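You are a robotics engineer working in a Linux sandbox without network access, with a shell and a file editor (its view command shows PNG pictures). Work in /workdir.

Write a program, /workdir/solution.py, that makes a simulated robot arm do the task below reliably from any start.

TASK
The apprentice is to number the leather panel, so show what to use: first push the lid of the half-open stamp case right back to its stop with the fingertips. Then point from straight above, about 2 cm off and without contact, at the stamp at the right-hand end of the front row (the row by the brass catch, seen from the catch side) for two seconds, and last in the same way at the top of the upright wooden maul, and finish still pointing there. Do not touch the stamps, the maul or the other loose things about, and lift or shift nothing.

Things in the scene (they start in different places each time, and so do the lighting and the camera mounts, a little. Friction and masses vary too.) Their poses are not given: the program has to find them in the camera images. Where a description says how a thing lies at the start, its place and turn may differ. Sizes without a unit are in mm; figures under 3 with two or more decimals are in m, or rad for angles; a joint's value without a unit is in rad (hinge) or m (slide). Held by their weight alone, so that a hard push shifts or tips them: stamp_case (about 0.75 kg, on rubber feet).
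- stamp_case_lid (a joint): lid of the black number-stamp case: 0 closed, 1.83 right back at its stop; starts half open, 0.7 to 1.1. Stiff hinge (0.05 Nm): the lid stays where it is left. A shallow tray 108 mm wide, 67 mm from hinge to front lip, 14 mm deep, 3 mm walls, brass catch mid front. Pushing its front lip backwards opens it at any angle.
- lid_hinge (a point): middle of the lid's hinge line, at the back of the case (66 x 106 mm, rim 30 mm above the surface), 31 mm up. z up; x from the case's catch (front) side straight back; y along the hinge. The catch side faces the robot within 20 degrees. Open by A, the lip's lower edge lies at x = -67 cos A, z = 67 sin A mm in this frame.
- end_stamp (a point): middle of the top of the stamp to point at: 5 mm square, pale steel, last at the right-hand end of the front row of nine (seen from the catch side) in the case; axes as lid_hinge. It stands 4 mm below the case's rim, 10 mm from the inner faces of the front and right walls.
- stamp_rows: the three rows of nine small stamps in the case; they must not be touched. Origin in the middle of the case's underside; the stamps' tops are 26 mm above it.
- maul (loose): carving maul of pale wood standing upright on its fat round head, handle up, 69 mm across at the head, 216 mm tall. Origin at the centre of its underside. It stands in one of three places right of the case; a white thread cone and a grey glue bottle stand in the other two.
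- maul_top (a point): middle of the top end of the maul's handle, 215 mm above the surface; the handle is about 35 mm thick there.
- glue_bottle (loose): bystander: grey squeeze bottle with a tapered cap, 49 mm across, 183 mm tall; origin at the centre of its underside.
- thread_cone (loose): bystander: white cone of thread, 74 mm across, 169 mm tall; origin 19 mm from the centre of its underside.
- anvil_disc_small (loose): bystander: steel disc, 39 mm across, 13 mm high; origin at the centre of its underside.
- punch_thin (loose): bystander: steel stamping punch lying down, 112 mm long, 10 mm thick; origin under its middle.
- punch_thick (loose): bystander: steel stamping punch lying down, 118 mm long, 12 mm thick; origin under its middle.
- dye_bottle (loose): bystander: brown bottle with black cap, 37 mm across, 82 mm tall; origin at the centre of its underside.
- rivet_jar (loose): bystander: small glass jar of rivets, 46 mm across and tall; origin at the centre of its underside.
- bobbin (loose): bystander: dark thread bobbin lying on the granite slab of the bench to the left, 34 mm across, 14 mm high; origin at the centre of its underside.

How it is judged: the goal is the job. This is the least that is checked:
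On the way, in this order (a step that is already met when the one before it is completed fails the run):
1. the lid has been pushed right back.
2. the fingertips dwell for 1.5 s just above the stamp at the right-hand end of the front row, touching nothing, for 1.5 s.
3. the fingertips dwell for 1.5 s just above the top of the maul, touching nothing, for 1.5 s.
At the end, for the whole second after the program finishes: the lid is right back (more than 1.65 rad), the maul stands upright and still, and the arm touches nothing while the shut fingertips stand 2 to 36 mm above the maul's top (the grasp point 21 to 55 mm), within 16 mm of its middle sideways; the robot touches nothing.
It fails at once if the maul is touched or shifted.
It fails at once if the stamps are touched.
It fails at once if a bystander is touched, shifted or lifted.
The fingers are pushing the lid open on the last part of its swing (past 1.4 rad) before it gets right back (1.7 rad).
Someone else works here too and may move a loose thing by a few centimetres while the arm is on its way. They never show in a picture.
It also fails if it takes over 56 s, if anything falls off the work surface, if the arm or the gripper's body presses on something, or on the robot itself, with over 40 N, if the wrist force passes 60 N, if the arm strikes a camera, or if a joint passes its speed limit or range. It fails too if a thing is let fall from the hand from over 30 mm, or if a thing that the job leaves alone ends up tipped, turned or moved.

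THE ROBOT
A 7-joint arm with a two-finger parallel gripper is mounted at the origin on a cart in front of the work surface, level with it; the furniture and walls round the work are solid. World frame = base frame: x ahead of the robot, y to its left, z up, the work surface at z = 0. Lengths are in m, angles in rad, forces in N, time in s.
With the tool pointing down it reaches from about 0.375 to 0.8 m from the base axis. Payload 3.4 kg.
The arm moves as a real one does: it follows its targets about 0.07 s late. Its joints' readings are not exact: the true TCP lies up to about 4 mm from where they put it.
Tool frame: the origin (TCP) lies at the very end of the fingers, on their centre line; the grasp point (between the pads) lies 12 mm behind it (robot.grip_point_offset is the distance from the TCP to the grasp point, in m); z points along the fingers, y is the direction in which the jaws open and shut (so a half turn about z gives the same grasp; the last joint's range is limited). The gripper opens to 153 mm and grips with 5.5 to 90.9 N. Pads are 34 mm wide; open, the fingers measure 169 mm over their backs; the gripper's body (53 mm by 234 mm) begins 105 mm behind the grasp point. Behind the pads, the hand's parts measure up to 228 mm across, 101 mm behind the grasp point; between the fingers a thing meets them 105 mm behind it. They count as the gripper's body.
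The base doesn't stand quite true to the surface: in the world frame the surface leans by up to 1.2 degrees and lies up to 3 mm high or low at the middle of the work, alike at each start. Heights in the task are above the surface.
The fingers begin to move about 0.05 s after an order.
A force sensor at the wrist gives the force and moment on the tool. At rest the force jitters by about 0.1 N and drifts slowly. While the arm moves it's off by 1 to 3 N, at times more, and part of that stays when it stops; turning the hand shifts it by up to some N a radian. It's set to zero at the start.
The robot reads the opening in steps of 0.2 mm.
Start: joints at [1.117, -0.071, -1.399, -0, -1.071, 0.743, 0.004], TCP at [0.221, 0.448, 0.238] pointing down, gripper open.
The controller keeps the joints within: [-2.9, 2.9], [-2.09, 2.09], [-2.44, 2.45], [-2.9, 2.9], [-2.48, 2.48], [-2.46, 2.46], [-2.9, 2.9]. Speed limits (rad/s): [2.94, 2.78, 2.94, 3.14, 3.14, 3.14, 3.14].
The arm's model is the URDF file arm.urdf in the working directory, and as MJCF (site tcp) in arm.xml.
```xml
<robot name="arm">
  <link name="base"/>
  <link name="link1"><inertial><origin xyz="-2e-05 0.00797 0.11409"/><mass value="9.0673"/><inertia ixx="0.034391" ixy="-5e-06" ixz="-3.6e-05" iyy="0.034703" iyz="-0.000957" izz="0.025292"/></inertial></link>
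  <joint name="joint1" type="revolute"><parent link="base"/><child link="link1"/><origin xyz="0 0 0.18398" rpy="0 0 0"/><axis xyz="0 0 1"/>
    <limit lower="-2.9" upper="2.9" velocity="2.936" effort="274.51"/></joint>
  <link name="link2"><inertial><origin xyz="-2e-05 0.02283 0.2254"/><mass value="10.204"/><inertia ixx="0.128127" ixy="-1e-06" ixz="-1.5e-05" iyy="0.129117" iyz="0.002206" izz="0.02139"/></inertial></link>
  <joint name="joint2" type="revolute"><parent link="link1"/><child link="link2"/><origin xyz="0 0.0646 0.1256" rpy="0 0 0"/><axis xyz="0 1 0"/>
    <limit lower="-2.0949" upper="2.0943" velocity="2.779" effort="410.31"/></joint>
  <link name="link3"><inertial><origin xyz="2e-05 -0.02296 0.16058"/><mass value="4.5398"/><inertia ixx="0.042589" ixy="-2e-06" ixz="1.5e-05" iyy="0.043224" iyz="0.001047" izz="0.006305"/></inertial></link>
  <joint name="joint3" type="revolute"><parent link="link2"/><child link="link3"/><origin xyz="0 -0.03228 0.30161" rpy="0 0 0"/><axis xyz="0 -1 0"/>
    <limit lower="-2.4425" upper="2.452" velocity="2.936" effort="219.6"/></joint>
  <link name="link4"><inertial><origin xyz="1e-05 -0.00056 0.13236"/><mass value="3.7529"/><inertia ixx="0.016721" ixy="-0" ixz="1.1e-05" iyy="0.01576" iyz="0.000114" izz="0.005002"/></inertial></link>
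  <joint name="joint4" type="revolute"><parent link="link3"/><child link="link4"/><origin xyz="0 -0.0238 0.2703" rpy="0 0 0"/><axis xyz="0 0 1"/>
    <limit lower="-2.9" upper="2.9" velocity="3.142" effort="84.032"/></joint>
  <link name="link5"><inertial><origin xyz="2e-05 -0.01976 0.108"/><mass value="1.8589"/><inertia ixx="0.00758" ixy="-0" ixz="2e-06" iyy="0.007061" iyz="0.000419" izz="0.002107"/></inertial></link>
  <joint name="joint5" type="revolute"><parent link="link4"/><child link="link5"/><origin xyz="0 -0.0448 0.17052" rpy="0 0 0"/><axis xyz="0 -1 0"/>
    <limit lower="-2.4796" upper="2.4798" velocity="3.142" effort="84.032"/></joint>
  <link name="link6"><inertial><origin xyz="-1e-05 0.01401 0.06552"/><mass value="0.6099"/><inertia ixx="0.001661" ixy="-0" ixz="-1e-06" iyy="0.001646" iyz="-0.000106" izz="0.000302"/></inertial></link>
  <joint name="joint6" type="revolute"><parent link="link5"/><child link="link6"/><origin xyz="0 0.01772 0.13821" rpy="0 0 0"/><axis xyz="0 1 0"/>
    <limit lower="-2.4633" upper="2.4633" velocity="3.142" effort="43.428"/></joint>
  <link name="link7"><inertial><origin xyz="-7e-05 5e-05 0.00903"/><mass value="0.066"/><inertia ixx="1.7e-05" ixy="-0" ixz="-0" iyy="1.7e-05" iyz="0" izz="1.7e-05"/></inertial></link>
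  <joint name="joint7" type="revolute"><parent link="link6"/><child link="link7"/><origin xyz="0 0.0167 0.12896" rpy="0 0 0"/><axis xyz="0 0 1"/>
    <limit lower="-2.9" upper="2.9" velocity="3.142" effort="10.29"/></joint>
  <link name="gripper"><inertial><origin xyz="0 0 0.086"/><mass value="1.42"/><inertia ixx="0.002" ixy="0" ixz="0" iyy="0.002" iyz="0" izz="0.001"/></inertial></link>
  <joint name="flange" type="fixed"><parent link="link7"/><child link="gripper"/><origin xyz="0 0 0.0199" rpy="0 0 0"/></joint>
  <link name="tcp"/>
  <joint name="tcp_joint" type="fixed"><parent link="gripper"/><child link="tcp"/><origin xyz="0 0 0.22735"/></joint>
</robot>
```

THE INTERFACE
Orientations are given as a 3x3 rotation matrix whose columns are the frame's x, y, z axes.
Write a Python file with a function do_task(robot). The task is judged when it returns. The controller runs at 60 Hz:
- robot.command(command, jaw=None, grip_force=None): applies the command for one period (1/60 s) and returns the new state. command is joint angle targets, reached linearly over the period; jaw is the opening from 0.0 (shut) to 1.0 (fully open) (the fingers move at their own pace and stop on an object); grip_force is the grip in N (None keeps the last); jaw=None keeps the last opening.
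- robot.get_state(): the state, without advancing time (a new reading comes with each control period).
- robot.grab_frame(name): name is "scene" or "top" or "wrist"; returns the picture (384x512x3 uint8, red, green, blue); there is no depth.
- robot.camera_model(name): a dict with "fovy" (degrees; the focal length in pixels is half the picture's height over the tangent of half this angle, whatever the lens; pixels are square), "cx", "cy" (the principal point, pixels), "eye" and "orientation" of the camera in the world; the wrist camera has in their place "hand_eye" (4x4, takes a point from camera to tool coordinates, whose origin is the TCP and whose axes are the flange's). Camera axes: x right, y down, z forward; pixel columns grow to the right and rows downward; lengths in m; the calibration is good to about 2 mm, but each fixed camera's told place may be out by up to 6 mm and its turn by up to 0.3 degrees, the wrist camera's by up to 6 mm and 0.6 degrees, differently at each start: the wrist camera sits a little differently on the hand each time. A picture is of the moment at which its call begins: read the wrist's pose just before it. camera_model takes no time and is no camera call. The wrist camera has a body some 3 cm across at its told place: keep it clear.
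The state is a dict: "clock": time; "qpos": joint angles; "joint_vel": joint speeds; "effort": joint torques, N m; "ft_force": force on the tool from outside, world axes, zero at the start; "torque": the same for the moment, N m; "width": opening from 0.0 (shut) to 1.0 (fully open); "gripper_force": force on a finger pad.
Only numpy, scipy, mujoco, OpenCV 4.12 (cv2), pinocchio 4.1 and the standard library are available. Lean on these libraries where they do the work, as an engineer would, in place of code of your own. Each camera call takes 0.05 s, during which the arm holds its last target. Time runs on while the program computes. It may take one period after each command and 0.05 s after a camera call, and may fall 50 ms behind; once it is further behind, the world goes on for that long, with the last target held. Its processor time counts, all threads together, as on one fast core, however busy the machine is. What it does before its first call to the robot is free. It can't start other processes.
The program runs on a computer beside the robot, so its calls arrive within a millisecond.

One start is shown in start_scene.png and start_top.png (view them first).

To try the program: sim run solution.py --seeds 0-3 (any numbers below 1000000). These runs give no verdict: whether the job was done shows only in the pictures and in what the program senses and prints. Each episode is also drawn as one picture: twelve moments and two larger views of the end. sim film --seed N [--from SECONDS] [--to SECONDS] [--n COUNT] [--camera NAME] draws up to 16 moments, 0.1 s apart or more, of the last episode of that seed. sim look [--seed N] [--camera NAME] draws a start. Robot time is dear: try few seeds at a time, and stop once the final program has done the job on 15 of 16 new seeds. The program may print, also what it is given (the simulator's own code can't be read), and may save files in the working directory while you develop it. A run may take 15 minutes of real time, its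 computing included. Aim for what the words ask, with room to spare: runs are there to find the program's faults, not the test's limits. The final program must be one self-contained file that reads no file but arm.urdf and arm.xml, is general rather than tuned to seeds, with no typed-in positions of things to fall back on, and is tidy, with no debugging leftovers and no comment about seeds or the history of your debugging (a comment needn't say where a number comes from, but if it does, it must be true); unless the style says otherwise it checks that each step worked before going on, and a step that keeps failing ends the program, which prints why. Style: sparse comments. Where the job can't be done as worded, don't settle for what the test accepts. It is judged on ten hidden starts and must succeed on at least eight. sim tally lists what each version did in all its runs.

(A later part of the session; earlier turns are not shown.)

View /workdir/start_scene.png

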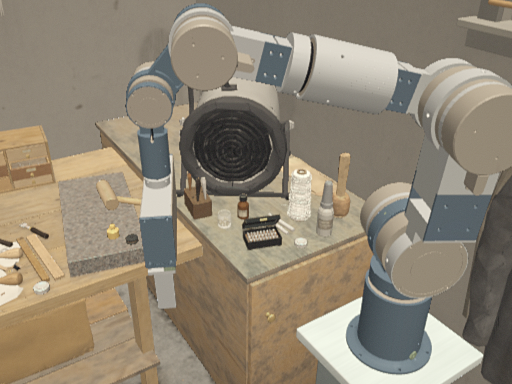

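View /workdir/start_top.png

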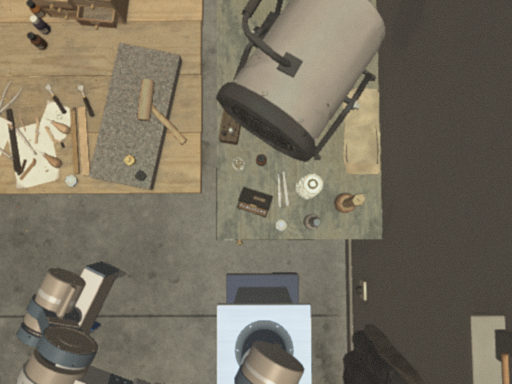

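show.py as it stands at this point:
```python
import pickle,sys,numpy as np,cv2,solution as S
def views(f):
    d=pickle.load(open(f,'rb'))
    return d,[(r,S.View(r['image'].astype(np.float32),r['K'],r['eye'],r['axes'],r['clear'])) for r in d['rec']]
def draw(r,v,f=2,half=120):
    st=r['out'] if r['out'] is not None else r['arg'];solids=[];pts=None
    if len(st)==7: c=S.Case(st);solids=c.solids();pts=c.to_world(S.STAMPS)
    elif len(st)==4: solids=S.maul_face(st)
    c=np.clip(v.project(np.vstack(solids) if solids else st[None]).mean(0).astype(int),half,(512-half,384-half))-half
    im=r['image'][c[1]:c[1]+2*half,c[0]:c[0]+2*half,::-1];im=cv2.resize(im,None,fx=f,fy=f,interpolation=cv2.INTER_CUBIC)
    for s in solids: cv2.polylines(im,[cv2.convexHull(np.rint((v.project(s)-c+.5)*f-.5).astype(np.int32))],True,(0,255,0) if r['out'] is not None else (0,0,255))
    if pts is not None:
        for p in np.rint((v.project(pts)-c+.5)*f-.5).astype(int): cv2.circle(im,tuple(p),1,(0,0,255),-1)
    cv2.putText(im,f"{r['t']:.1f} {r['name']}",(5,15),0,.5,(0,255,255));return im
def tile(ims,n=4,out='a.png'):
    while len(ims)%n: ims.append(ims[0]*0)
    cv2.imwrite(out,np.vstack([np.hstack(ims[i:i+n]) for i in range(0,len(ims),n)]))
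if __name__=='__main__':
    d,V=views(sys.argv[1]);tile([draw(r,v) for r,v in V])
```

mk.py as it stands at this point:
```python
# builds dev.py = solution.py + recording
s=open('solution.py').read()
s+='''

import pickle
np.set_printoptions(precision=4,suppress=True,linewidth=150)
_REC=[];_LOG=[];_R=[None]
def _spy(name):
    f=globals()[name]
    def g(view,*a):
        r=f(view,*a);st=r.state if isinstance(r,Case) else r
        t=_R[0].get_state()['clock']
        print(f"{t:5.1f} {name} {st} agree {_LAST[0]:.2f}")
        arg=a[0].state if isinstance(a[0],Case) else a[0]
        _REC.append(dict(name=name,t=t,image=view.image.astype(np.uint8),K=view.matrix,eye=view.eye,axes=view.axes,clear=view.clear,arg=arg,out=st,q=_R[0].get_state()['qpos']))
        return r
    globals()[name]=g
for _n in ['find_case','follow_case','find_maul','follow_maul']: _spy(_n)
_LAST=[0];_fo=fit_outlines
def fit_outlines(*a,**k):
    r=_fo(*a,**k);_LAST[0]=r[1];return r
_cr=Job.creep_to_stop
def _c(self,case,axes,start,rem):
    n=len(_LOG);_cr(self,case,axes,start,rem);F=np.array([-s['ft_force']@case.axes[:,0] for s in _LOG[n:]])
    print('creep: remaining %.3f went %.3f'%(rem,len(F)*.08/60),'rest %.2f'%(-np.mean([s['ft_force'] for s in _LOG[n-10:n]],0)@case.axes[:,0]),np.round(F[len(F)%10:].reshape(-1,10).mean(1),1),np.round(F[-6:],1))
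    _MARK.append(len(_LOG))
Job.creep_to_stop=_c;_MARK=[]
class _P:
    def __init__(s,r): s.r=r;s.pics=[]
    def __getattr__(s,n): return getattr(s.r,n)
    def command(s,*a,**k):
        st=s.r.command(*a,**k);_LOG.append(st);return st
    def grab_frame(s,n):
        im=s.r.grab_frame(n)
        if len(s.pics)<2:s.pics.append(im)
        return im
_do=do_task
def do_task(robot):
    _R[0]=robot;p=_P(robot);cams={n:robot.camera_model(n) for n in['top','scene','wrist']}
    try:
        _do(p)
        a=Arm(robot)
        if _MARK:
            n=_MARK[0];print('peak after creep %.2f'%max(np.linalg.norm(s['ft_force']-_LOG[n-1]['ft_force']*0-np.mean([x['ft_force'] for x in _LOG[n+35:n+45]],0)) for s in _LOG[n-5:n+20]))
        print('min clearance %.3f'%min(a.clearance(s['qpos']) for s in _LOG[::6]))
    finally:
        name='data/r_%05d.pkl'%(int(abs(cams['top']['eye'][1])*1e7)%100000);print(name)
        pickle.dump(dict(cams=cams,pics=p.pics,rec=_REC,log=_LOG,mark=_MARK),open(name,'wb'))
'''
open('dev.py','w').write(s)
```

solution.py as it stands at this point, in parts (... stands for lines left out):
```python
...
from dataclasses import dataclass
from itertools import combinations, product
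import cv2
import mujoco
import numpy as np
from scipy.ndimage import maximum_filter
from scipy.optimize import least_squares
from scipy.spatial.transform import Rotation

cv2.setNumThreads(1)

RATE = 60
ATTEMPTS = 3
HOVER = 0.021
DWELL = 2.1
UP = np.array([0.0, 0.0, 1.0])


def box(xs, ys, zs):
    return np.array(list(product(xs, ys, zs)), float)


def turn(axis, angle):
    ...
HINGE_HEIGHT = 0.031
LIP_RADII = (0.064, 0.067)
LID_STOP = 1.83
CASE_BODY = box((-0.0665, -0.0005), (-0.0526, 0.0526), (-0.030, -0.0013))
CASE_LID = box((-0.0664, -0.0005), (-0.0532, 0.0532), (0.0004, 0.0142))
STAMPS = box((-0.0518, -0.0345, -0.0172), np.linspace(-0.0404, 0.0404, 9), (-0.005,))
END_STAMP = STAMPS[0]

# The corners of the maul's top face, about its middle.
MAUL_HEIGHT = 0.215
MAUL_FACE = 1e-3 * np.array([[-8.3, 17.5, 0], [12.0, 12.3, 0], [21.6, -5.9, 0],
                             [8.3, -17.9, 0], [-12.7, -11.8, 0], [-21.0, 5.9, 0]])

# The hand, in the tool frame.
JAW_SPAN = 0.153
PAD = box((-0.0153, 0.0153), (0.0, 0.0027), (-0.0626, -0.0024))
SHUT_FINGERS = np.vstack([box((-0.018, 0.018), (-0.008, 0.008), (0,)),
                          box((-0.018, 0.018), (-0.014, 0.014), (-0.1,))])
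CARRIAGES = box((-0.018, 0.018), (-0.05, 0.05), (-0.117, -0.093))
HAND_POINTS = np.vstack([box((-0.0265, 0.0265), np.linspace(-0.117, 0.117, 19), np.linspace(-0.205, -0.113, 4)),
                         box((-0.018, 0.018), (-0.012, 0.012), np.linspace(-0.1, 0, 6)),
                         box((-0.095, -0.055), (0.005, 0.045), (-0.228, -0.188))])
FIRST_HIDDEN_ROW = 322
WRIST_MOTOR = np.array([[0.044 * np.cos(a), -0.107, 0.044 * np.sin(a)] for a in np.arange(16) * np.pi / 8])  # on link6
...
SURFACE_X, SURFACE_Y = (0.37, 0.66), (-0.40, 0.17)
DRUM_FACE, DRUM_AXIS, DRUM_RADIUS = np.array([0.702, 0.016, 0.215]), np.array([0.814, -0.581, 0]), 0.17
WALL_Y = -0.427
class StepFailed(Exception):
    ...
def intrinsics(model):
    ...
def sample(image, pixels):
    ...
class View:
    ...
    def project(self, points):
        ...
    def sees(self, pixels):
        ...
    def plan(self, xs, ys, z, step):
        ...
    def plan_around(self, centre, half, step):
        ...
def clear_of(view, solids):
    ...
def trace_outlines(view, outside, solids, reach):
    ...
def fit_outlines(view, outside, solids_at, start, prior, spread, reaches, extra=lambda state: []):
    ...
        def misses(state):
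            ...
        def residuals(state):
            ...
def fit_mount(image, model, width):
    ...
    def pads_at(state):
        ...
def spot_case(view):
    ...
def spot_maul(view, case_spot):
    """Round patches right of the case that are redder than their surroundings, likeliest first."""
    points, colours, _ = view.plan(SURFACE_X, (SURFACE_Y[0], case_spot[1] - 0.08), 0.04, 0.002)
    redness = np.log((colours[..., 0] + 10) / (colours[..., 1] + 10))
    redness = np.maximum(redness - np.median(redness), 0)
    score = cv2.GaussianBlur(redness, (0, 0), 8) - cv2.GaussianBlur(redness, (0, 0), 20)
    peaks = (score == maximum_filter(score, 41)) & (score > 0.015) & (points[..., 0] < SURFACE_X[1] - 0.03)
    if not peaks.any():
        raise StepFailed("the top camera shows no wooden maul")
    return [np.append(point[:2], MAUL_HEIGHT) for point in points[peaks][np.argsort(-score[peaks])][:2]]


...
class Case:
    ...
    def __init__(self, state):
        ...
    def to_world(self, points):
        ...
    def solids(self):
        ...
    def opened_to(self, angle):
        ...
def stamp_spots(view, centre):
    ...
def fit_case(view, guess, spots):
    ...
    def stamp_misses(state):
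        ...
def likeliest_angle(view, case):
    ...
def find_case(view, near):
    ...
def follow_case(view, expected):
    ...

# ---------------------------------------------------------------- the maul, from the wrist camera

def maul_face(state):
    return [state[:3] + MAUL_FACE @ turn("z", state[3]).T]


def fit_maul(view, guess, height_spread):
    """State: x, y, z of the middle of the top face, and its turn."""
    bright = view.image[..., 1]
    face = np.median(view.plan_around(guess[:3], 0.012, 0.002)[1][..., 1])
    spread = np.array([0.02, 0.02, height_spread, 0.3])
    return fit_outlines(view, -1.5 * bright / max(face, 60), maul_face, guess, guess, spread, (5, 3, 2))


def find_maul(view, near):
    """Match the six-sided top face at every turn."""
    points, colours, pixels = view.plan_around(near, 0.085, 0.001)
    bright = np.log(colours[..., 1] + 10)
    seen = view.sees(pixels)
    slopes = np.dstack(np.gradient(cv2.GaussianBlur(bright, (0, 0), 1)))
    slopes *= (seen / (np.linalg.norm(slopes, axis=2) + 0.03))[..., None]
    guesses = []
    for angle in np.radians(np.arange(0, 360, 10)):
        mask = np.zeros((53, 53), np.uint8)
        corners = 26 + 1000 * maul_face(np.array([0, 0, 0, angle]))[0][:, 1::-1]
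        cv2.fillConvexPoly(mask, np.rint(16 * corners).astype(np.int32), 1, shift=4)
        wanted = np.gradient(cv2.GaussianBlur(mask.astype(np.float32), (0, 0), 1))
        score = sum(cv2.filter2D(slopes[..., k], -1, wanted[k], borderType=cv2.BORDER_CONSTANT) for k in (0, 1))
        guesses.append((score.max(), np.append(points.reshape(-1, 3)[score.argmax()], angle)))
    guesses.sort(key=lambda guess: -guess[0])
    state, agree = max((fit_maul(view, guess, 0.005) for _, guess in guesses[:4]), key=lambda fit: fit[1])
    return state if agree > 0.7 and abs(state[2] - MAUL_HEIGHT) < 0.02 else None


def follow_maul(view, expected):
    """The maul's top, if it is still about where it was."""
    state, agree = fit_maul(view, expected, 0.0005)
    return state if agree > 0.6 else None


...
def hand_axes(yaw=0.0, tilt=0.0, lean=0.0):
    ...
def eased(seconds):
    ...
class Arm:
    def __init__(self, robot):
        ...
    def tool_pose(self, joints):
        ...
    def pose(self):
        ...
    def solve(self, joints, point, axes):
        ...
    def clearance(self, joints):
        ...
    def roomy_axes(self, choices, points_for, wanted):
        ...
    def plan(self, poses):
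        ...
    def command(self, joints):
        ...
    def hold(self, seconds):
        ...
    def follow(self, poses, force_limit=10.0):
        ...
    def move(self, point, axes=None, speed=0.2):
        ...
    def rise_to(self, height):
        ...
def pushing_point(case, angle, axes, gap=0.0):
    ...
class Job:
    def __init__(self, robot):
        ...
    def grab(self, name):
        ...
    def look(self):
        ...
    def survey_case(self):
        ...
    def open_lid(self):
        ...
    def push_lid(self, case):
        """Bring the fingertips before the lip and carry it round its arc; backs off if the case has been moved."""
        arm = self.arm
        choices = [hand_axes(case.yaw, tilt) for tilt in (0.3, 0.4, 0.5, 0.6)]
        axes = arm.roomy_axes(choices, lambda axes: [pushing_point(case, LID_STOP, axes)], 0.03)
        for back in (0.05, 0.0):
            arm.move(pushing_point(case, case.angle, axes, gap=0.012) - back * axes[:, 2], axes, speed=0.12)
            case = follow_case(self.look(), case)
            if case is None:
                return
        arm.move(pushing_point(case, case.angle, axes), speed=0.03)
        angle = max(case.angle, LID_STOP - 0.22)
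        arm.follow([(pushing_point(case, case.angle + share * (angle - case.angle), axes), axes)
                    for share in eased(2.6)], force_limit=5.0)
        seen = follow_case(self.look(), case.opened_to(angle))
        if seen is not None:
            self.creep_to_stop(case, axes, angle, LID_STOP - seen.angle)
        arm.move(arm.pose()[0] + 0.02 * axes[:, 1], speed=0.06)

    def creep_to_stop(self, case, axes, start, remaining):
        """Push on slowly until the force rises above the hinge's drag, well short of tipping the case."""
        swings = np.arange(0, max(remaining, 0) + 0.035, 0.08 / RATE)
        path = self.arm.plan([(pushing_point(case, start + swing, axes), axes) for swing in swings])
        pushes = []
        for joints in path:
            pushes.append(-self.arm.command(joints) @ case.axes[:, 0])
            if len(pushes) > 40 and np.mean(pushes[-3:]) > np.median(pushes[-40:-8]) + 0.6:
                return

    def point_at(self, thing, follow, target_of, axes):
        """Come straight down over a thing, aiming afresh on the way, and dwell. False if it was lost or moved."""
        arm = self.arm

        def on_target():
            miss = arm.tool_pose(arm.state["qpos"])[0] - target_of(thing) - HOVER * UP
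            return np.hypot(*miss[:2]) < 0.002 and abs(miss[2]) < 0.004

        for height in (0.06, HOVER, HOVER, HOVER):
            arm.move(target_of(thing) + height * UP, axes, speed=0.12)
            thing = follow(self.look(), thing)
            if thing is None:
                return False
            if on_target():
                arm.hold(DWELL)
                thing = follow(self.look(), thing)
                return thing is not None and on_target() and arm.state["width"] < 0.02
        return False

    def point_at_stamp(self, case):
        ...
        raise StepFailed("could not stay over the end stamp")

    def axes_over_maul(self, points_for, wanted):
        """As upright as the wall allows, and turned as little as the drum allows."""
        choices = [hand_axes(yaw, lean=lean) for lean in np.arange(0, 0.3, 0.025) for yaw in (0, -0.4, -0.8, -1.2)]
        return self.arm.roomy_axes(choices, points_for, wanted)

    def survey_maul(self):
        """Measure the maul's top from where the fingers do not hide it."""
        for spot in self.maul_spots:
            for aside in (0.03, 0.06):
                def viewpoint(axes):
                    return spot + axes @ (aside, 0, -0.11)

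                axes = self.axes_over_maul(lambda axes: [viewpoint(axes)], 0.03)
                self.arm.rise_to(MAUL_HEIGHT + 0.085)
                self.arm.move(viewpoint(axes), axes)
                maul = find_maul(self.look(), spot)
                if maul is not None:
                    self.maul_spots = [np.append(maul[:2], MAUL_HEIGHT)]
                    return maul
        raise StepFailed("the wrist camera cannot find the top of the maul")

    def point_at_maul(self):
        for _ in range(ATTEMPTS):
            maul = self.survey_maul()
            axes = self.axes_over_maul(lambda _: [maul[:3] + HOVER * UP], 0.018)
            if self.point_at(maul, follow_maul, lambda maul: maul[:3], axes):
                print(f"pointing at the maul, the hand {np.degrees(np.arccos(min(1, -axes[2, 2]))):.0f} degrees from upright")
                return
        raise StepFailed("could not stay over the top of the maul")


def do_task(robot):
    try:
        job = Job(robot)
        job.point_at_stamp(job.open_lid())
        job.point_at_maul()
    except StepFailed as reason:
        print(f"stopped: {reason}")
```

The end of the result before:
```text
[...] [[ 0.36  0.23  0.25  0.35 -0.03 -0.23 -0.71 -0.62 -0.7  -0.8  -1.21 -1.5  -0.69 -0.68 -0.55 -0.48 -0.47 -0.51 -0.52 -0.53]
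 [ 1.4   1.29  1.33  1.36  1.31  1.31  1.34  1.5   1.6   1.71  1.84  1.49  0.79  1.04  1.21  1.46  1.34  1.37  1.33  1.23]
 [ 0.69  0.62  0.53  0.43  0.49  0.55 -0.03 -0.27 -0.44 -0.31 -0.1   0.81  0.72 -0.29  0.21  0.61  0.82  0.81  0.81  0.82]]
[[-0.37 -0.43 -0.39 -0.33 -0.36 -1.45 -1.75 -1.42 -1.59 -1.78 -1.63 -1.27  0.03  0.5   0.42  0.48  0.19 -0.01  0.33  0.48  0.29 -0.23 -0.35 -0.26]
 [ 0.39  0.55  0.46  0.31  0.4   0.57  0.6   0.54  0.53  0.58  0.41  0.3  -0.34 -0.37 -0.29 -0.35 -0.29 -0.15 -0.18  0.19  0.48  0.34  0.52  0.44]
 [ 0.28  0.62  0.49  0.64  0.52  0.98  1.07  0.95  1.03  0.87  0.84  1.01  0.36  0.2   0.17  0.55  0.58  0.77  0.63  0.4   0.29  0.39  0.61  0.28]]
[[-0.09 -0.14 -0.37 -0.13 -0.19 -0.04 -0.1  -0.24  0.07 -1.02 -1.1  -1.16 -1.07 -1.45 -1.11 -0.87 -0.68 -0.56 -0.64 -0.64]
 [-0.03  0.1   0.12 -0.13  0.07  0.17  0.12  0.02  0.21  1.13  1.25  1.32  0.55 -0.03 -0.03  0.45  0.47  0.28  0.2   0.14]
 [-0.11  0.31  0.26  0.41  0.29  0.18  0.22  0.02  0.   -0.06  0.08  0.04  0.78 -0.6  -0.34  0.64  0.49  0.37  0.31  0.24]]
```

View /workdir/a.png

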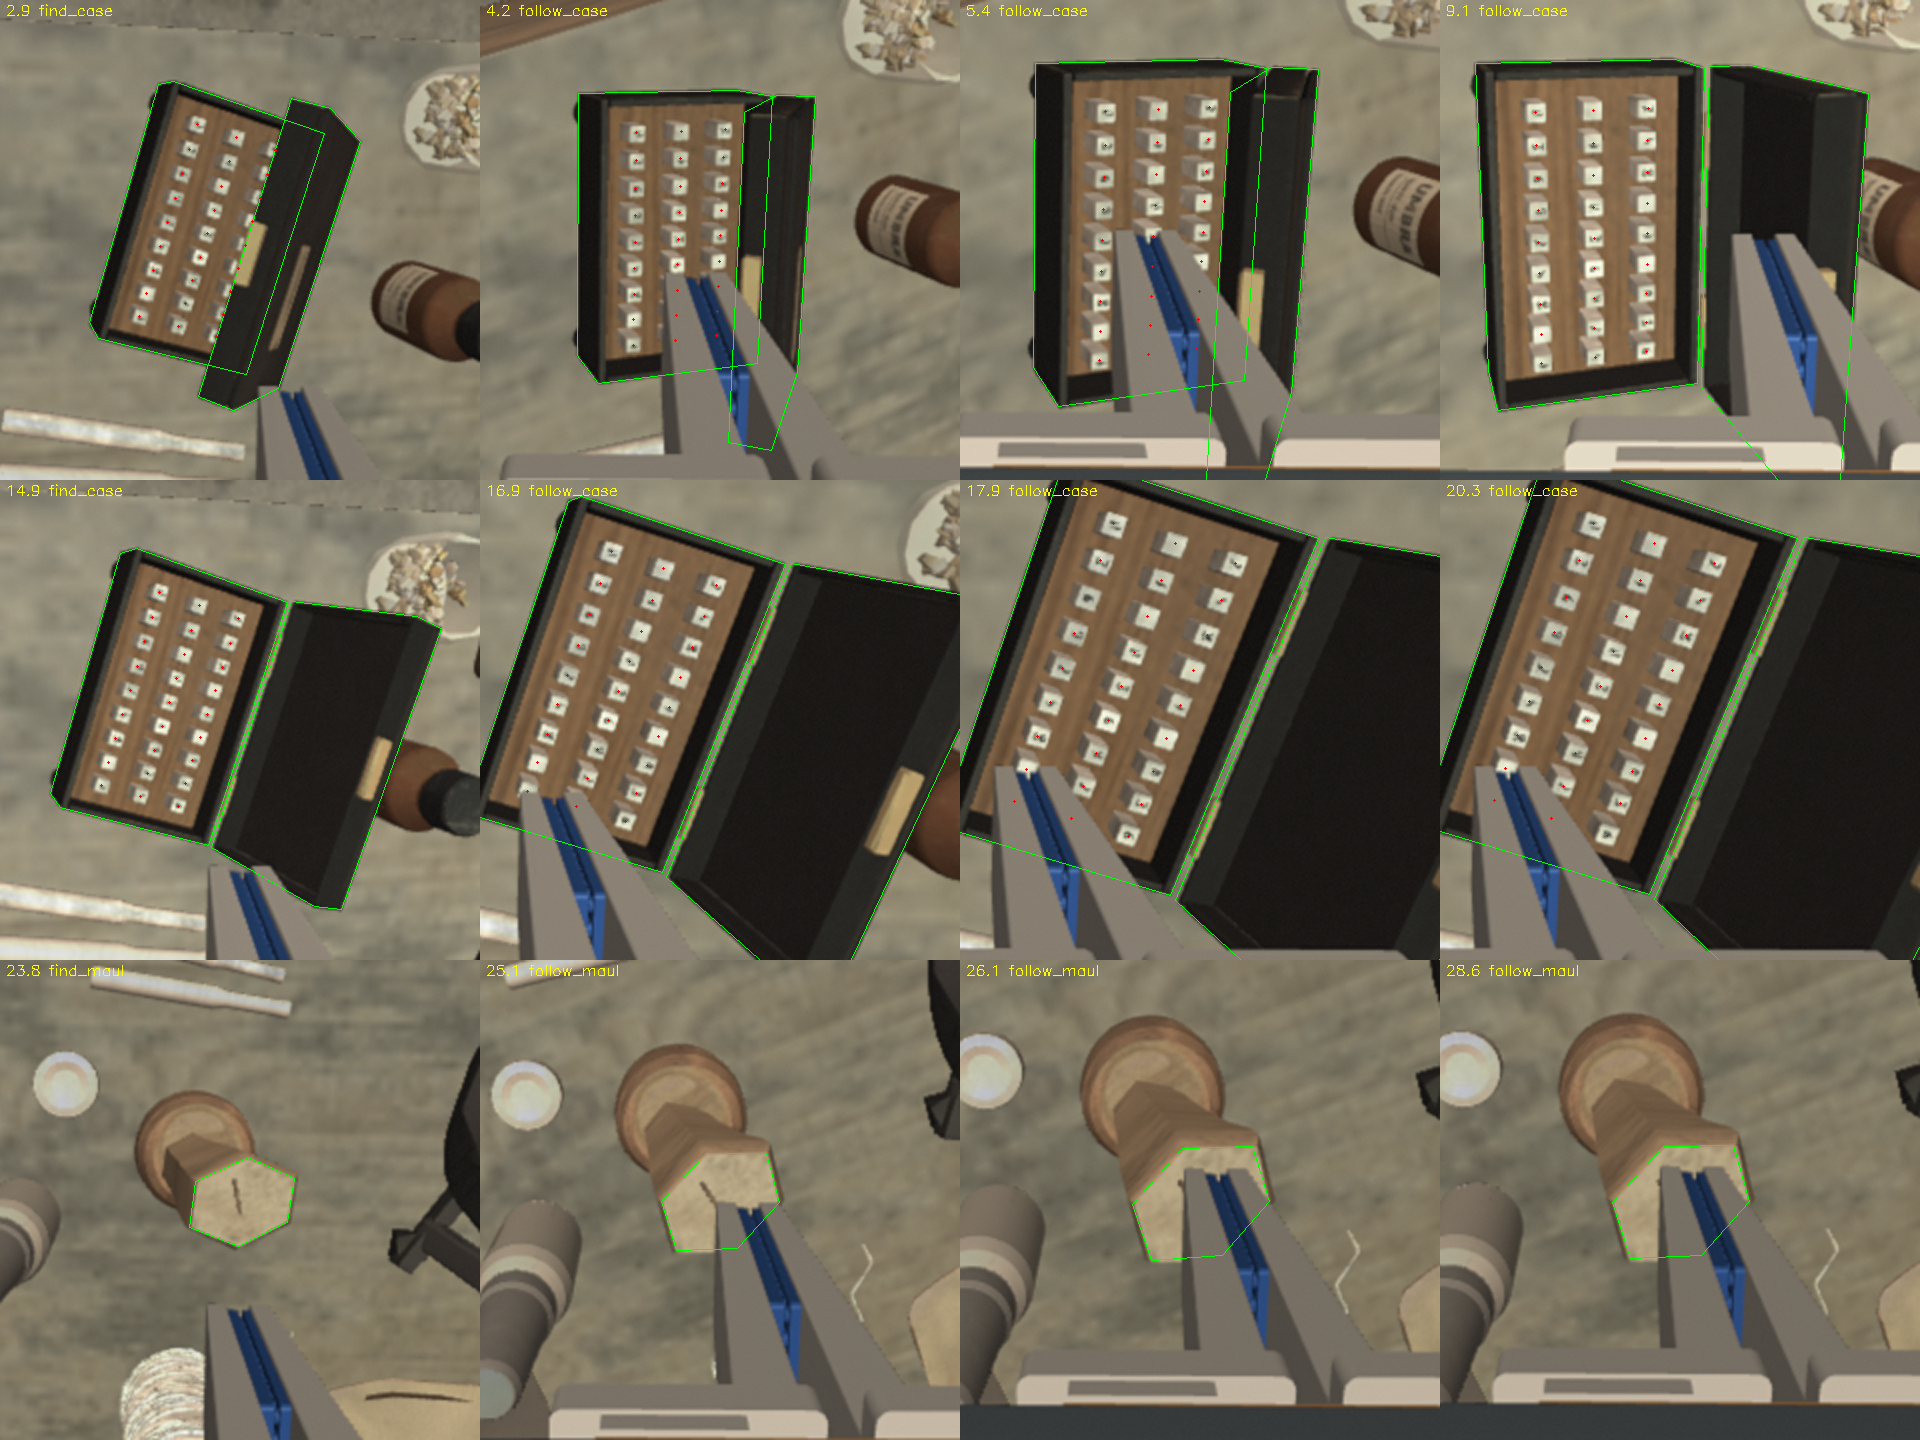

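```bash
cd /workdir; python3 - <<'E'
s=open('solution.py').read()
a=s.index('        swings = np.arange');b=s.index('    def point_at(self')
s=s[:a]+'''        swings = np.arange(0, max(remaining, 0) + 0.06, CREEP / RATE)
        path = self.arm.plan([(pushing_point(case, start + swing, axes), axes) for swing in swings])
        pushes = []
        for done, joints in enumerate(path):
            pushes.append(-self.arm.command(joints) @ case.axes[:, 0])
            near_stop = done > 40 and swings[done] > remaining - 0.05
            if near_stop and np.mean(pushes[-2:]) > np.median(pushes[-40:-6]) + 0.6:
                for earlier in path[done - 16:done:4][::-1]:
                    self.arm.command(earlier)
                return

'''+s[b:]
s=s.replace('DWELL = 2.1\n','DWELL = 2.1\nCREEP = 0.06  # rad/s\n').replace('LID_STOP - 0.22)','LID_STOP - 0.16)')
s=s.replace('''        for back in (0.05, 0.0):
            arm.move(pushing_point(case, case.angle, axes, gap=0.012) - back * axes[:, 2], axes, speed=0.12)
            case = follow_case(self.look(), case)
            if case is None:
                return
''','''        for back in (0.05, 0.0):
            arm.move(pushing_point(case, case.angle, axes, gap=0.012) - back * axes[:, 2], axes, speed=0.12)
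            seen = follow_case(self.look(), case)
            if seen is None:
                return
            case = seen.opened_to(case.angle)  # the lid is seen edge-on from here
''')
open('solution.py','w').write(s)
m=open('mk.py').read().replace('len(F)*.08/60','len(F)*CREEP/60').replace('np.round(F[-6:],1)','np.round(F[-10:],1)');open('mk.py','w').write(m)
E
python3 mk.py; cp dev.py probe.py; cat >> probe.py <<'E'
_pa=Job.point_at
def _probe(self,thing,follow,target_of,axes):
    ok=_pa(self,thing,follow,target_of,axes)
    a=self.arm;p,R=a.pose();F=[]
    for q in a.plan([(p-UP*d,R) for d in np.arange(0,.035,.006/60)]):
        F.append(a.command(q)[2])
        if len(F)>40 and np.mean(F[-2:])>np.median(F[-40:-6])+1.0: break
    z=a.tool_pose(a.state['qpos'])[0][2];print('PROBE touched after %.1f mm at z %.4f'%((p[2]-z)*1e3,z),np.round(F[-6:],1));a.move(p)
    return ok
Job.point_at=_probe
E
sim run probe.py --seeds 7-8
```

```text
seed 7: ran (36.07 s, 0.13 s of it while the program computed)
  peaks (forces smoothed over 0.04 s; joint_speed as a share of its limit): {'wrist_N': 6.82, 'joint_speed': 0.39}
  printed:
      2.9 find_case [ 0.5196  0.0633  0.0348 -0.2055  0.0079  0.0054  0.8233] agree 0.90
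      4.3 follow_case [ 0.5184  0.0629  0.0347 -0.2033  0.0106  0.0016  0.8303] agree 0.95
      5.5 follow_case [ 0.5186  0.0628  0.035  -0.2029  0.0131  0.0021  0.8267] agree 0.92
      9.2 follow_case [ 0.5184  0.0635  0.0355 -0.2059  0.0138  0.0048  1.6685] agree 0.80
    creep: remaining 0.162 went 0.196 rest 1.17 [1.3 1.3 1.3 1.2 1.2 1.3 1.3 1.3 1.3 1.2 1.1 1.3 1.1 0.9 0.9 1.  1.  0.8 1.5] [0.8 0.7 0.9 1.3 1.6 1.8 1.8 2.1 2.  2.3]
     15.0 find_case [ 0.5192  0.0632  0.0358 -0.2069  0.0023 -0.0027  1.8616] agree 0.83
    lid at 1.86 rad
     16.9 follow_case [ 0.5191  0.0628  0.0358 -0.2049  0.0022  0.0029  1.8591] agree 0.79
     18.0 follow_case [ 0.5193  0.0627  0.0357 -0.2062 -0.001   0.0056  1.8668] agree 0.69
     20.4 follow_case [ 0.5192  0.0627  0.0357 -0.2059 -0.0015  0.004   1.8688] agree 0.70
    PROBE touched after 15.5 mm at z 0.0364 [0.2 0.1 0.1 0.1 0.5 2.3]
    pointed at the end stamp
     27.3 find_maul [ 0.5831 -0.1619  0.2111  6.0884] agree 1.00
     28.6 follow_maul [ 0.5817 -0.1624  0.2111  6.0322] agree 0.78
     29.6 follow_maul [ 0.5826 -0.1613  0.2111  6.153 ] agree 0.63
     32.0 follow_maul [ 0.5827 -0.1613  0.2111  6.1563] agree 0.61
    PROBE touched after 12.7 mm at z 0.2194 [0.4 0.4 0.2 0.4 1.  1.8]
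    pointing at the maul, the hand 0 degrees from upright
    peak after creep 2.12
    min clearance 0.025
    data/r_80502.pkl
seed 8: ran (35.18 s, 0.05 s of it while the program computed)
  peaks (forces smoothed over 0.04 s; joint_speed as a share of its limit): {'wrist_N': 7.63, 'joint_speed': 0.38}; upsets: ['stamp_case was moved 16 mm at 1.8 s']
  printed:
      2.9 find_case [ 0.531   0.0928  0.0359  0.1893  0.0145 -0.0002  1.0597] agree 0.91
      4.2 follow_case [ 0.5307  0.0923  0.0358  0.1911  0.0154 -0.0026  1.0623] agree 0.81
      5.3 follow_case [ 0.5308  0.092   0.0361  0.19    0.0171 -0.0019  1.0606] agree 0.87
      9.1 follow_case [0.5304 0.0924 0.036  0.188  0.0165 0.0052 1.6648] agree 0.80
    creep: remaining 0.165 went 0.197 rest -0.55 [-0.4 -0.4 -0.4 -0.5 -0.6 -0.3 -0.5 -0.5 -0.5 -0.6 -0.6 -0.6 -0.7 -0.6 -0.7 -0.6 -0.6 -0.5 -0. ] [-0.3 -0.6 -0.6 -0.6 -0.1  0.3  0.3  0.4  0.3  0.6]
     14.9 find_case [ 0.5309  0.0926  0.0358  0.1868  0.0097 -0.0009  1.8594] agree 0.80
    lid at 1.86 rad
     16.8 follow_case [0.5307 0.0919 0.0361 0.1861 0.0053 0.0074 1.8497] agree 0.82
     17.9 follow_case [0.5308 0.0918 0.0365 0.1866 0.006  0.009  1.8503] agree 0.78
     20.3 follow_case [0.5308 0.0918 0.0365 0.1872 0.0067 0.0104 1.847 ] agree 0.77
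    PROBE touched after 16.0 mm at z 0.0362 [0.1 0.2 0.  0.2 1.8 4.7]
    pointed at the end stamp
     27.9 find_maul [ 0.4508 -0.3403  0.2051  1.2718] agree 0.91
     29.2 follow_maul [ 0.4509 -0.3415  0.2051  1.2832] agree 0.88
     30.3 follow_maul [ 0.451  -0.3426  0.2052  1.2703] agree 0.89
     32.7 follow_maul [ 0.451  -0.3426  0.2053  1.2716] agree 0.88
    PROBE touched after 4.0 mm at z 0.2221 [0.4 0.6 0.4 0.8 1.9 3.3]
    pointing at the maul, the hand 10 degrees from upright
    peak after creep 2.02
    min clearance 0.023
    data/r_31848.pkl
seed 7 drawn, picture: /workdir/pics/film_7_7.png
seed 8 drawn, picture: /workdir/pics/film_7_8.png
2 run
```

```bash
cd /workdir; python3 -c "
from show import *
ims=[]
for f in ['77985','01180','80502','31848']:
    d,V=views(f'data/r_{f}.pkl');ims+=[draw(r,v,4,55) for r,v in V if 'maul' in r['name']][:3]
tile(ims,3)"
```

View /workdir/a.png

View /workdir/pics/film_7_8.png

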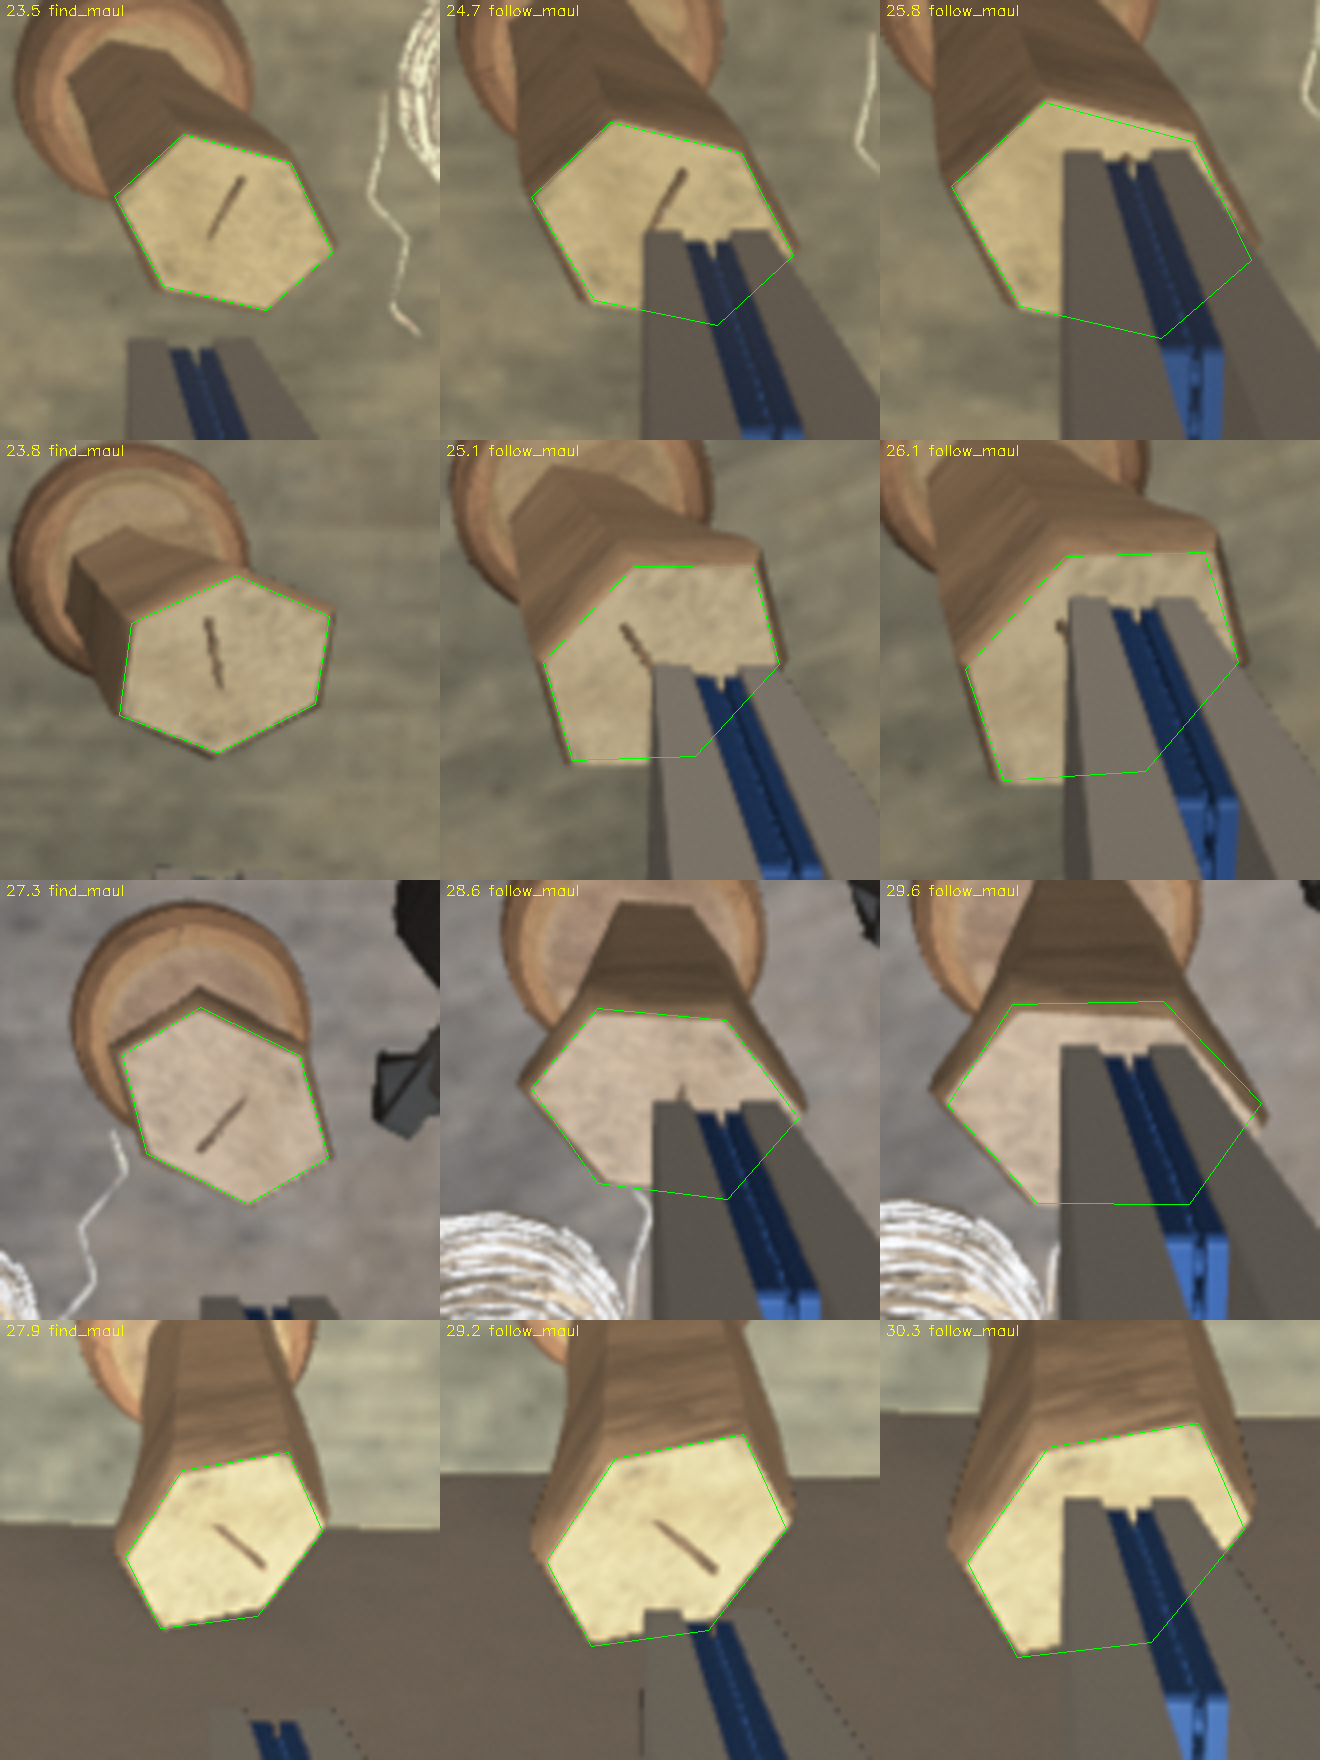

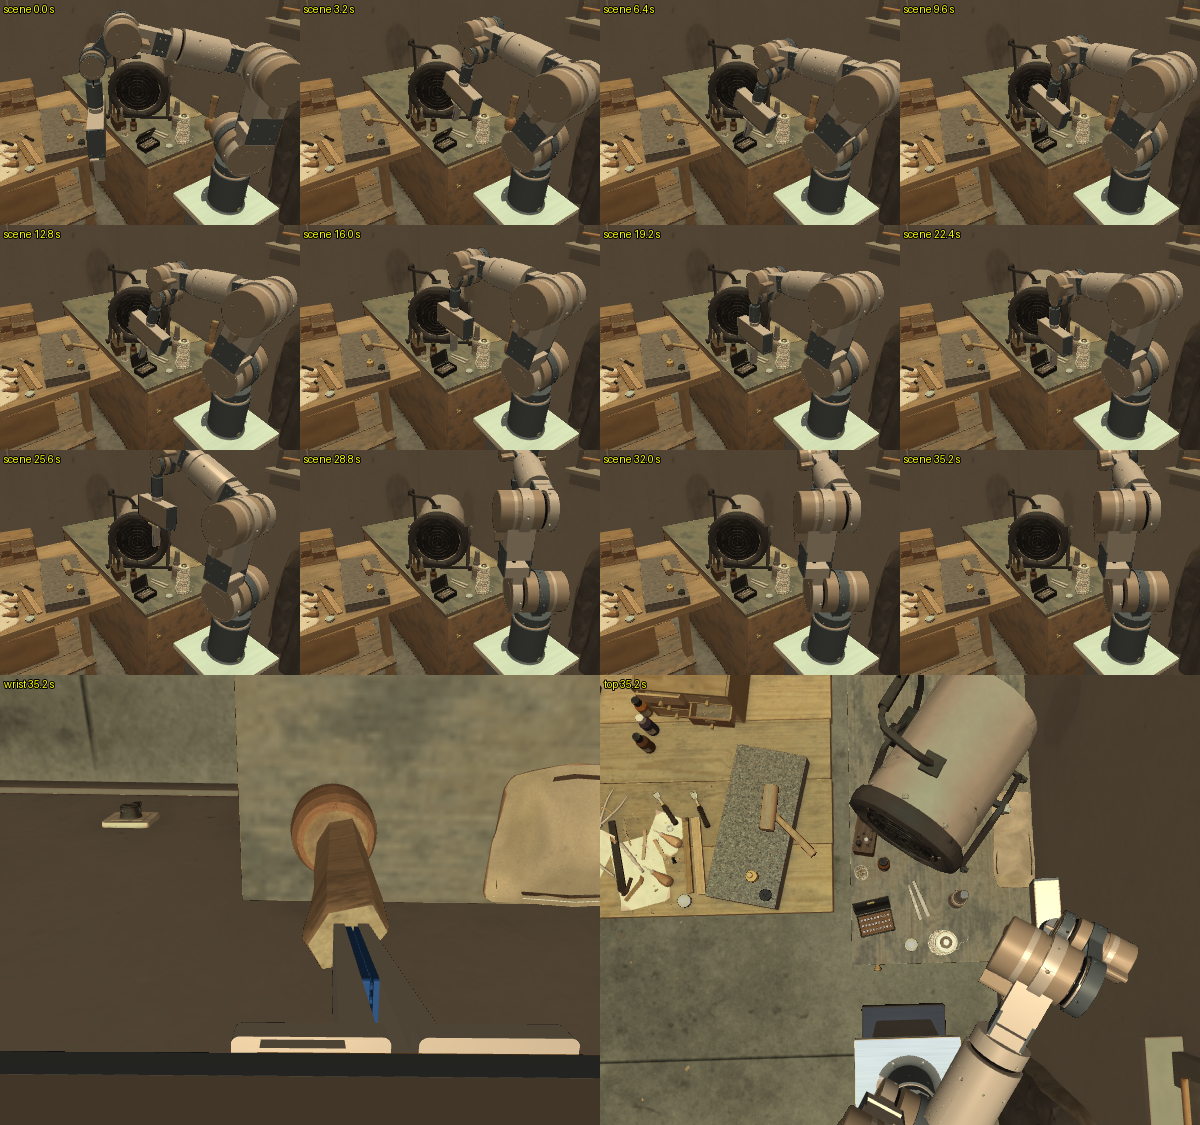

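```bash
cd /workdir; cat > ba2.py <<'E'
from show import *
from scipy.optimize import least_squares
np.set_printoptions(precision=4,suppress=True,linewidth=150)
runs=[]
for f in ['77985','01180','80502','31848']:
    d,V=views(f'data/r_{f}.pkl');z=[r['out'][2] for r,v in V if 'case' in r['name']][-1]-.031+.215-.001
    M=[(r,v) for r,v in V if 'maul' in r['name']][:3];runs.append((z,M))
def face(g,s):
    h=np.c_[g.reshape(3,2),np.zeros(3)]*1e-3;h=np.vstack([h,-h]);return s[:3]+h@(cv2.Rodrigues(np.r_[s[4:6],0])[0]@S.turn('z',s[3])).T
g=(S.MAUL_FACE[:3,:2]-S.MAUL_FACE[3:,:2]).ravel()*500*.97
x=list(g)
for z,M in runs:
    r,v=M[0];o=r['out'];p=v.eye+(o[:3]-v.eye)*(z-v.eye[2])/(o[2]-v.eye[2]);x+=[*p,o[3],0,0,0,0,0,0]
x=np.array(x)
def st(x,i,k):
    s=x[6+10*i:16+10*i];t=s[:6].copy()
    if k:t[:2]+=s[4+2*k:6+2*k]
    return t
for reach in(6,4,3,2):
    obs=[(i,k,v,*S.trace_outlines(v,-v.image[...,1]/120,[face(x[:6],st(x,i,k))],reach)[:3]) for i,(z,M) in enumerate(runs) for k,(r,v) in enumerate(M)]
    def res(x):
        r=np.concatenate([((v.project(W@face(x[:6],st(x,i,k)))-px)*n).sum(1) for i,k,v,W,px,n in obs]);r=np.sign(r)*np.sqrt(np.log1p(r**2))
        X=x[6:].reshape(-1,10);return np.r_[r,(X[:,2]-[z for z,M in runs])/.0002,X[:,4:6].ravel()/.1,X[:,6:].ravel()/.001,(x[:6]-g)/3]
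    r=least_squares(res,x,x_scale='jac');x=r.x;print(r.cost,len(r.fun))
print(x[:6].reshape(3,2));print(x[6:].reshape(-1,10))
E
python3 ba2.py
```

```text
16.653812465511855 713
17.263891628307544 714
17.18714087216308 712
17.21311451939284 713
[[-8.1075 17.1962]
 [11.9164 11.7446]
 [21.0625 -5.9389]]
[[ 0.4688 -0.1374  0.2198  3.1448 -0.0173  0.1678  0.0001  0.0002  0.0002  0.0001]
 [ 0.5253 -0.1249  0.218   3.8532 -0.1257  0.0714 -0.0002 -0.     -0.0002 -0.0003]
 [ 0.5824 -0.1607  0.2187  6.101   0.0566 -0.143  -0.0001  0.0005  0.0001  0.0006]
 [ 0.4498 -0.3348  0.2195  1.3414  0.1718  0.0046 -0.     -0.     -0.0001 -0.    ]]
```

```bash
cd /workdir; python3 - <<'E'
s=open('solution.py').read()
def rep(a,b):
    global s
    assert a in s,a
    s=s.replace(a,b)
a=s.index("# The corners of the maul's");b=s.index('# The hand, in the tool')
s=s[:a]+'''# The corners of the maul's slightly slanted top face, about its middle.
MAUL_HEIGHT = 0.215
MAUL_FACE = 1e-3 * np.array([[-8.0, 17.2, -0.4], [11.8, 11.8, 2.3], [20.8, -5.9, 2.9],
                             [8.0, -17.2, 0.4], [-11.8, -11.8, -2.3], [-20.8, 5.9, -2.9]])

'''+s[b:]
rep('def fit_maul(view, guess, height_spread):\n    """State: x, y, z of the middle of the top face, and its turn."""','def fit_maul(view, guess):\n    """State: x, y, z of the middle of the top face, and its turn. The height is known and barely moves."""')
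rep('height_spread, 0.3]','0.0005, 0.3]')
rep('''    state, agree = max((fit_maul(view, guess, 0.005) for _, guess in guesses[:4]), key=lambda fit: fit[1])
    return state if agree > 0.7 and abs(state[2] - MAUL_HEIGHT) < 0.02 else None
''','''    fits = [fit_maul(view, guess + (0, 0, 0, flip)) for _, guess in guesses[:3] for flip in (0, np.pi)]
    state, agree = max(fits, key=lambda fit: fit[1])
    return state if agree > 0.7 else None
''')
rep('fit_maul(view, expected, 0.0005)\n    return state if agree > 0.6','fit_maul(view, expected)\n    return state if agree > 0.5')
rep('return [np.append(point[:2], MAUL_HEIGHT) for point in points[peaks][np.argsort(-score[peaks])][:2]]','return points[peaks][np.argsort(-score[peaks])][:2, :2]')
rep('''    def survey_maul(self):
        """Measure the maul's top from where the fingers do not hide it."""
        for spot in self.maul_spots:
''','''    def survey_maul(self, height):
        """Measure the maul's top from where the fingers do not hide it."""
        for spot in (np.append(spot, height) for spot in self.maul_spots):
''')
rep('rise_to(MAUL_HEIGHT + 0.085)','rise_to(height + 0.08)')
rep('[np.append(maul[:2], MAUL_HEIGHT)]','[maul[:2]]')
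rep('''    def point_at_maul(self):
        for _ in range(ATTEMPTS):
            maul = self.survey_maul()''','''    def point_at_maul(self, surface_level):
        for _ in range(ATTEMPTS):
            maul = self.survey_maul(surface_level + MAUL_HEIGHT)''')
rep('''        job.point_at_stamp(job.open_lid())
        job.point_at_maul()''','''        case = job.open_lid()
        job.point_at_stamp(case)
        job.point_at_maul(surface_level=case.hinge[2] - HINGE_HEIGHT)''')
rep('HOVER = 0.021','HOVER = 0.020')
open('solution.py','w').write(s)
E
cat > t3.py <<'E'
from show import *
import glob,time
np.set_printoptions(precision=4,suppress=True,linewidth=150)
fo=S.fit_outlines;L=[]
def spy(*a,**k):
    r=fo(*a,**k);L.append(round(float(r[1]),2));return r
S.fit_outlines=spy
rng=np.random.default_rng(0)
for f in sorted(glob.glob('data/r_*.pkl')):
    d,V=views(f);z=[r['out'][2] for r,v in V if 'find_case' in r['name']][-1]-.031+.215;print(f,round(z,4))
    for r,v in V:
        L.clear()
        if r['name']=='find_maul': m=S.find_maul(v,np.r_[r['arg'][:2],z]);print('  ',m,L)
        elif r['name']=='follow_maul':
            m=S.follow_maul(v,m);a=L[:];bad=[]
            for k in range(40):
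                t=rng.uniform(0,6.3);o=S.follow_maul(v,m+np.r_[rng.uniform(.012,.04)*np.array([np.cos(t),np.sin(t)]),0,0])
                if o is not None and np.linalg.norm(o[:2]-m[:2])>.004: bad.append(L[-1])
            print('  ',m,a,'false accepts',bad)
        elif r['name']=='follow_case':
            bad=[];m=r['out']
            for k in range(10):
                t=rng.uniform(0,6.3) if k>3 else m[3]+np.pi/2*k;dd=rng.uniform(.01,.04) if k>3 else (.0173,.0101)[k%2]
                o=S.follow_case(v,S.Case(m+np.r_[dd*np.array([np.cos(t),np.sin(t)]),0,0,0,0,0]))
                if o is not None and np.linalg.norm(o.state[:2]-m[:2])>.003: bad.append((k,L[-1]))
            if bad: print('   case false accepts',round(r['t'],1),bad)
E
python3 t3.py
```

```text
data/r_01180.pkl 0.2193
   case false accepts 4.2 [(1, 0.61), (3, 0.6)]
   case false accepts 5.4 [(1, 0.62), (3, 0.65)]
   [ 0.5252 -0.1247  0.2193  3.8431] [0.93, 1.0, 1.0, 0.93, 0.91, 1.0]
   [ 0.5252 -0.1247  0.2193  3.8429] [1.0] false accepts []
   [ 0.5252 -0.1249  0.2193  3.8464] [1.0] false accepts []
   [ 0.5252 -0.1248  0.2193  3.8455] [1.0] false accepts []
data/r_31848.pkl 0.2198
   case false accepts 5.3 [(1, 0.61), (3, 0.7)]
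   [ 0.4498 -0.3347  0.2197  1.3228] [1.0, 0.53, 0.53, 1.0, 1.0, 0.51]
   [ 0.4498 -0.3349  0.2196  1.3377] [1.0] false accepts []
   [ 0.4497 -0.3349  0.2196  1.3415] [0.97] false accepts []
   [ 0.4497 -0.335   0.2195  1.3442] [0.98] false accepts []
data/r_77985.pkl 0.2197
   case false accepts 4.0 [(1, 0.59), (3, 0.61)]
   case false accepts 5.2 [(1, 0.59), (3, 0.65)]
   [ 0.4688 -0.1374  0.2195  3.1414] [0.82, 1.0, 1.0, 0.82, 1.0, 0.82]
   [ 0.469  -0.1374  0.2195  3.1352] [1.0] false accepts []
   [ 0.4691 -0.1374  0.2195  3.156 ] [1.0] false accepts []
   [ 0.4691 -0.1374  0.2195  3.1581] [1.0] false accepts []
data/r_80502.pkl 0.2198
   case false accepts 4.3 [(1, 0.6), (3, 0.62)]
   case false accepts 5.5 [(1, 0.6), (3, 0.65)]
   [ 0.5823 -0.1606  0.2197  6.1015] [0.82, 1.0, 1.0, 0.82, 0.84, 1.0]
   [ 0.5823 -0.1601  0.2196  6.0936] [1.0] false accepts []
   [ 0.5827 -0.16    0.2196  6.1093] [1.0] false accepts [0.53]
   [ 0.5826 -0.1599  0.2195  6.1072] [1.0] false accepts [0.66, 0.56]
```

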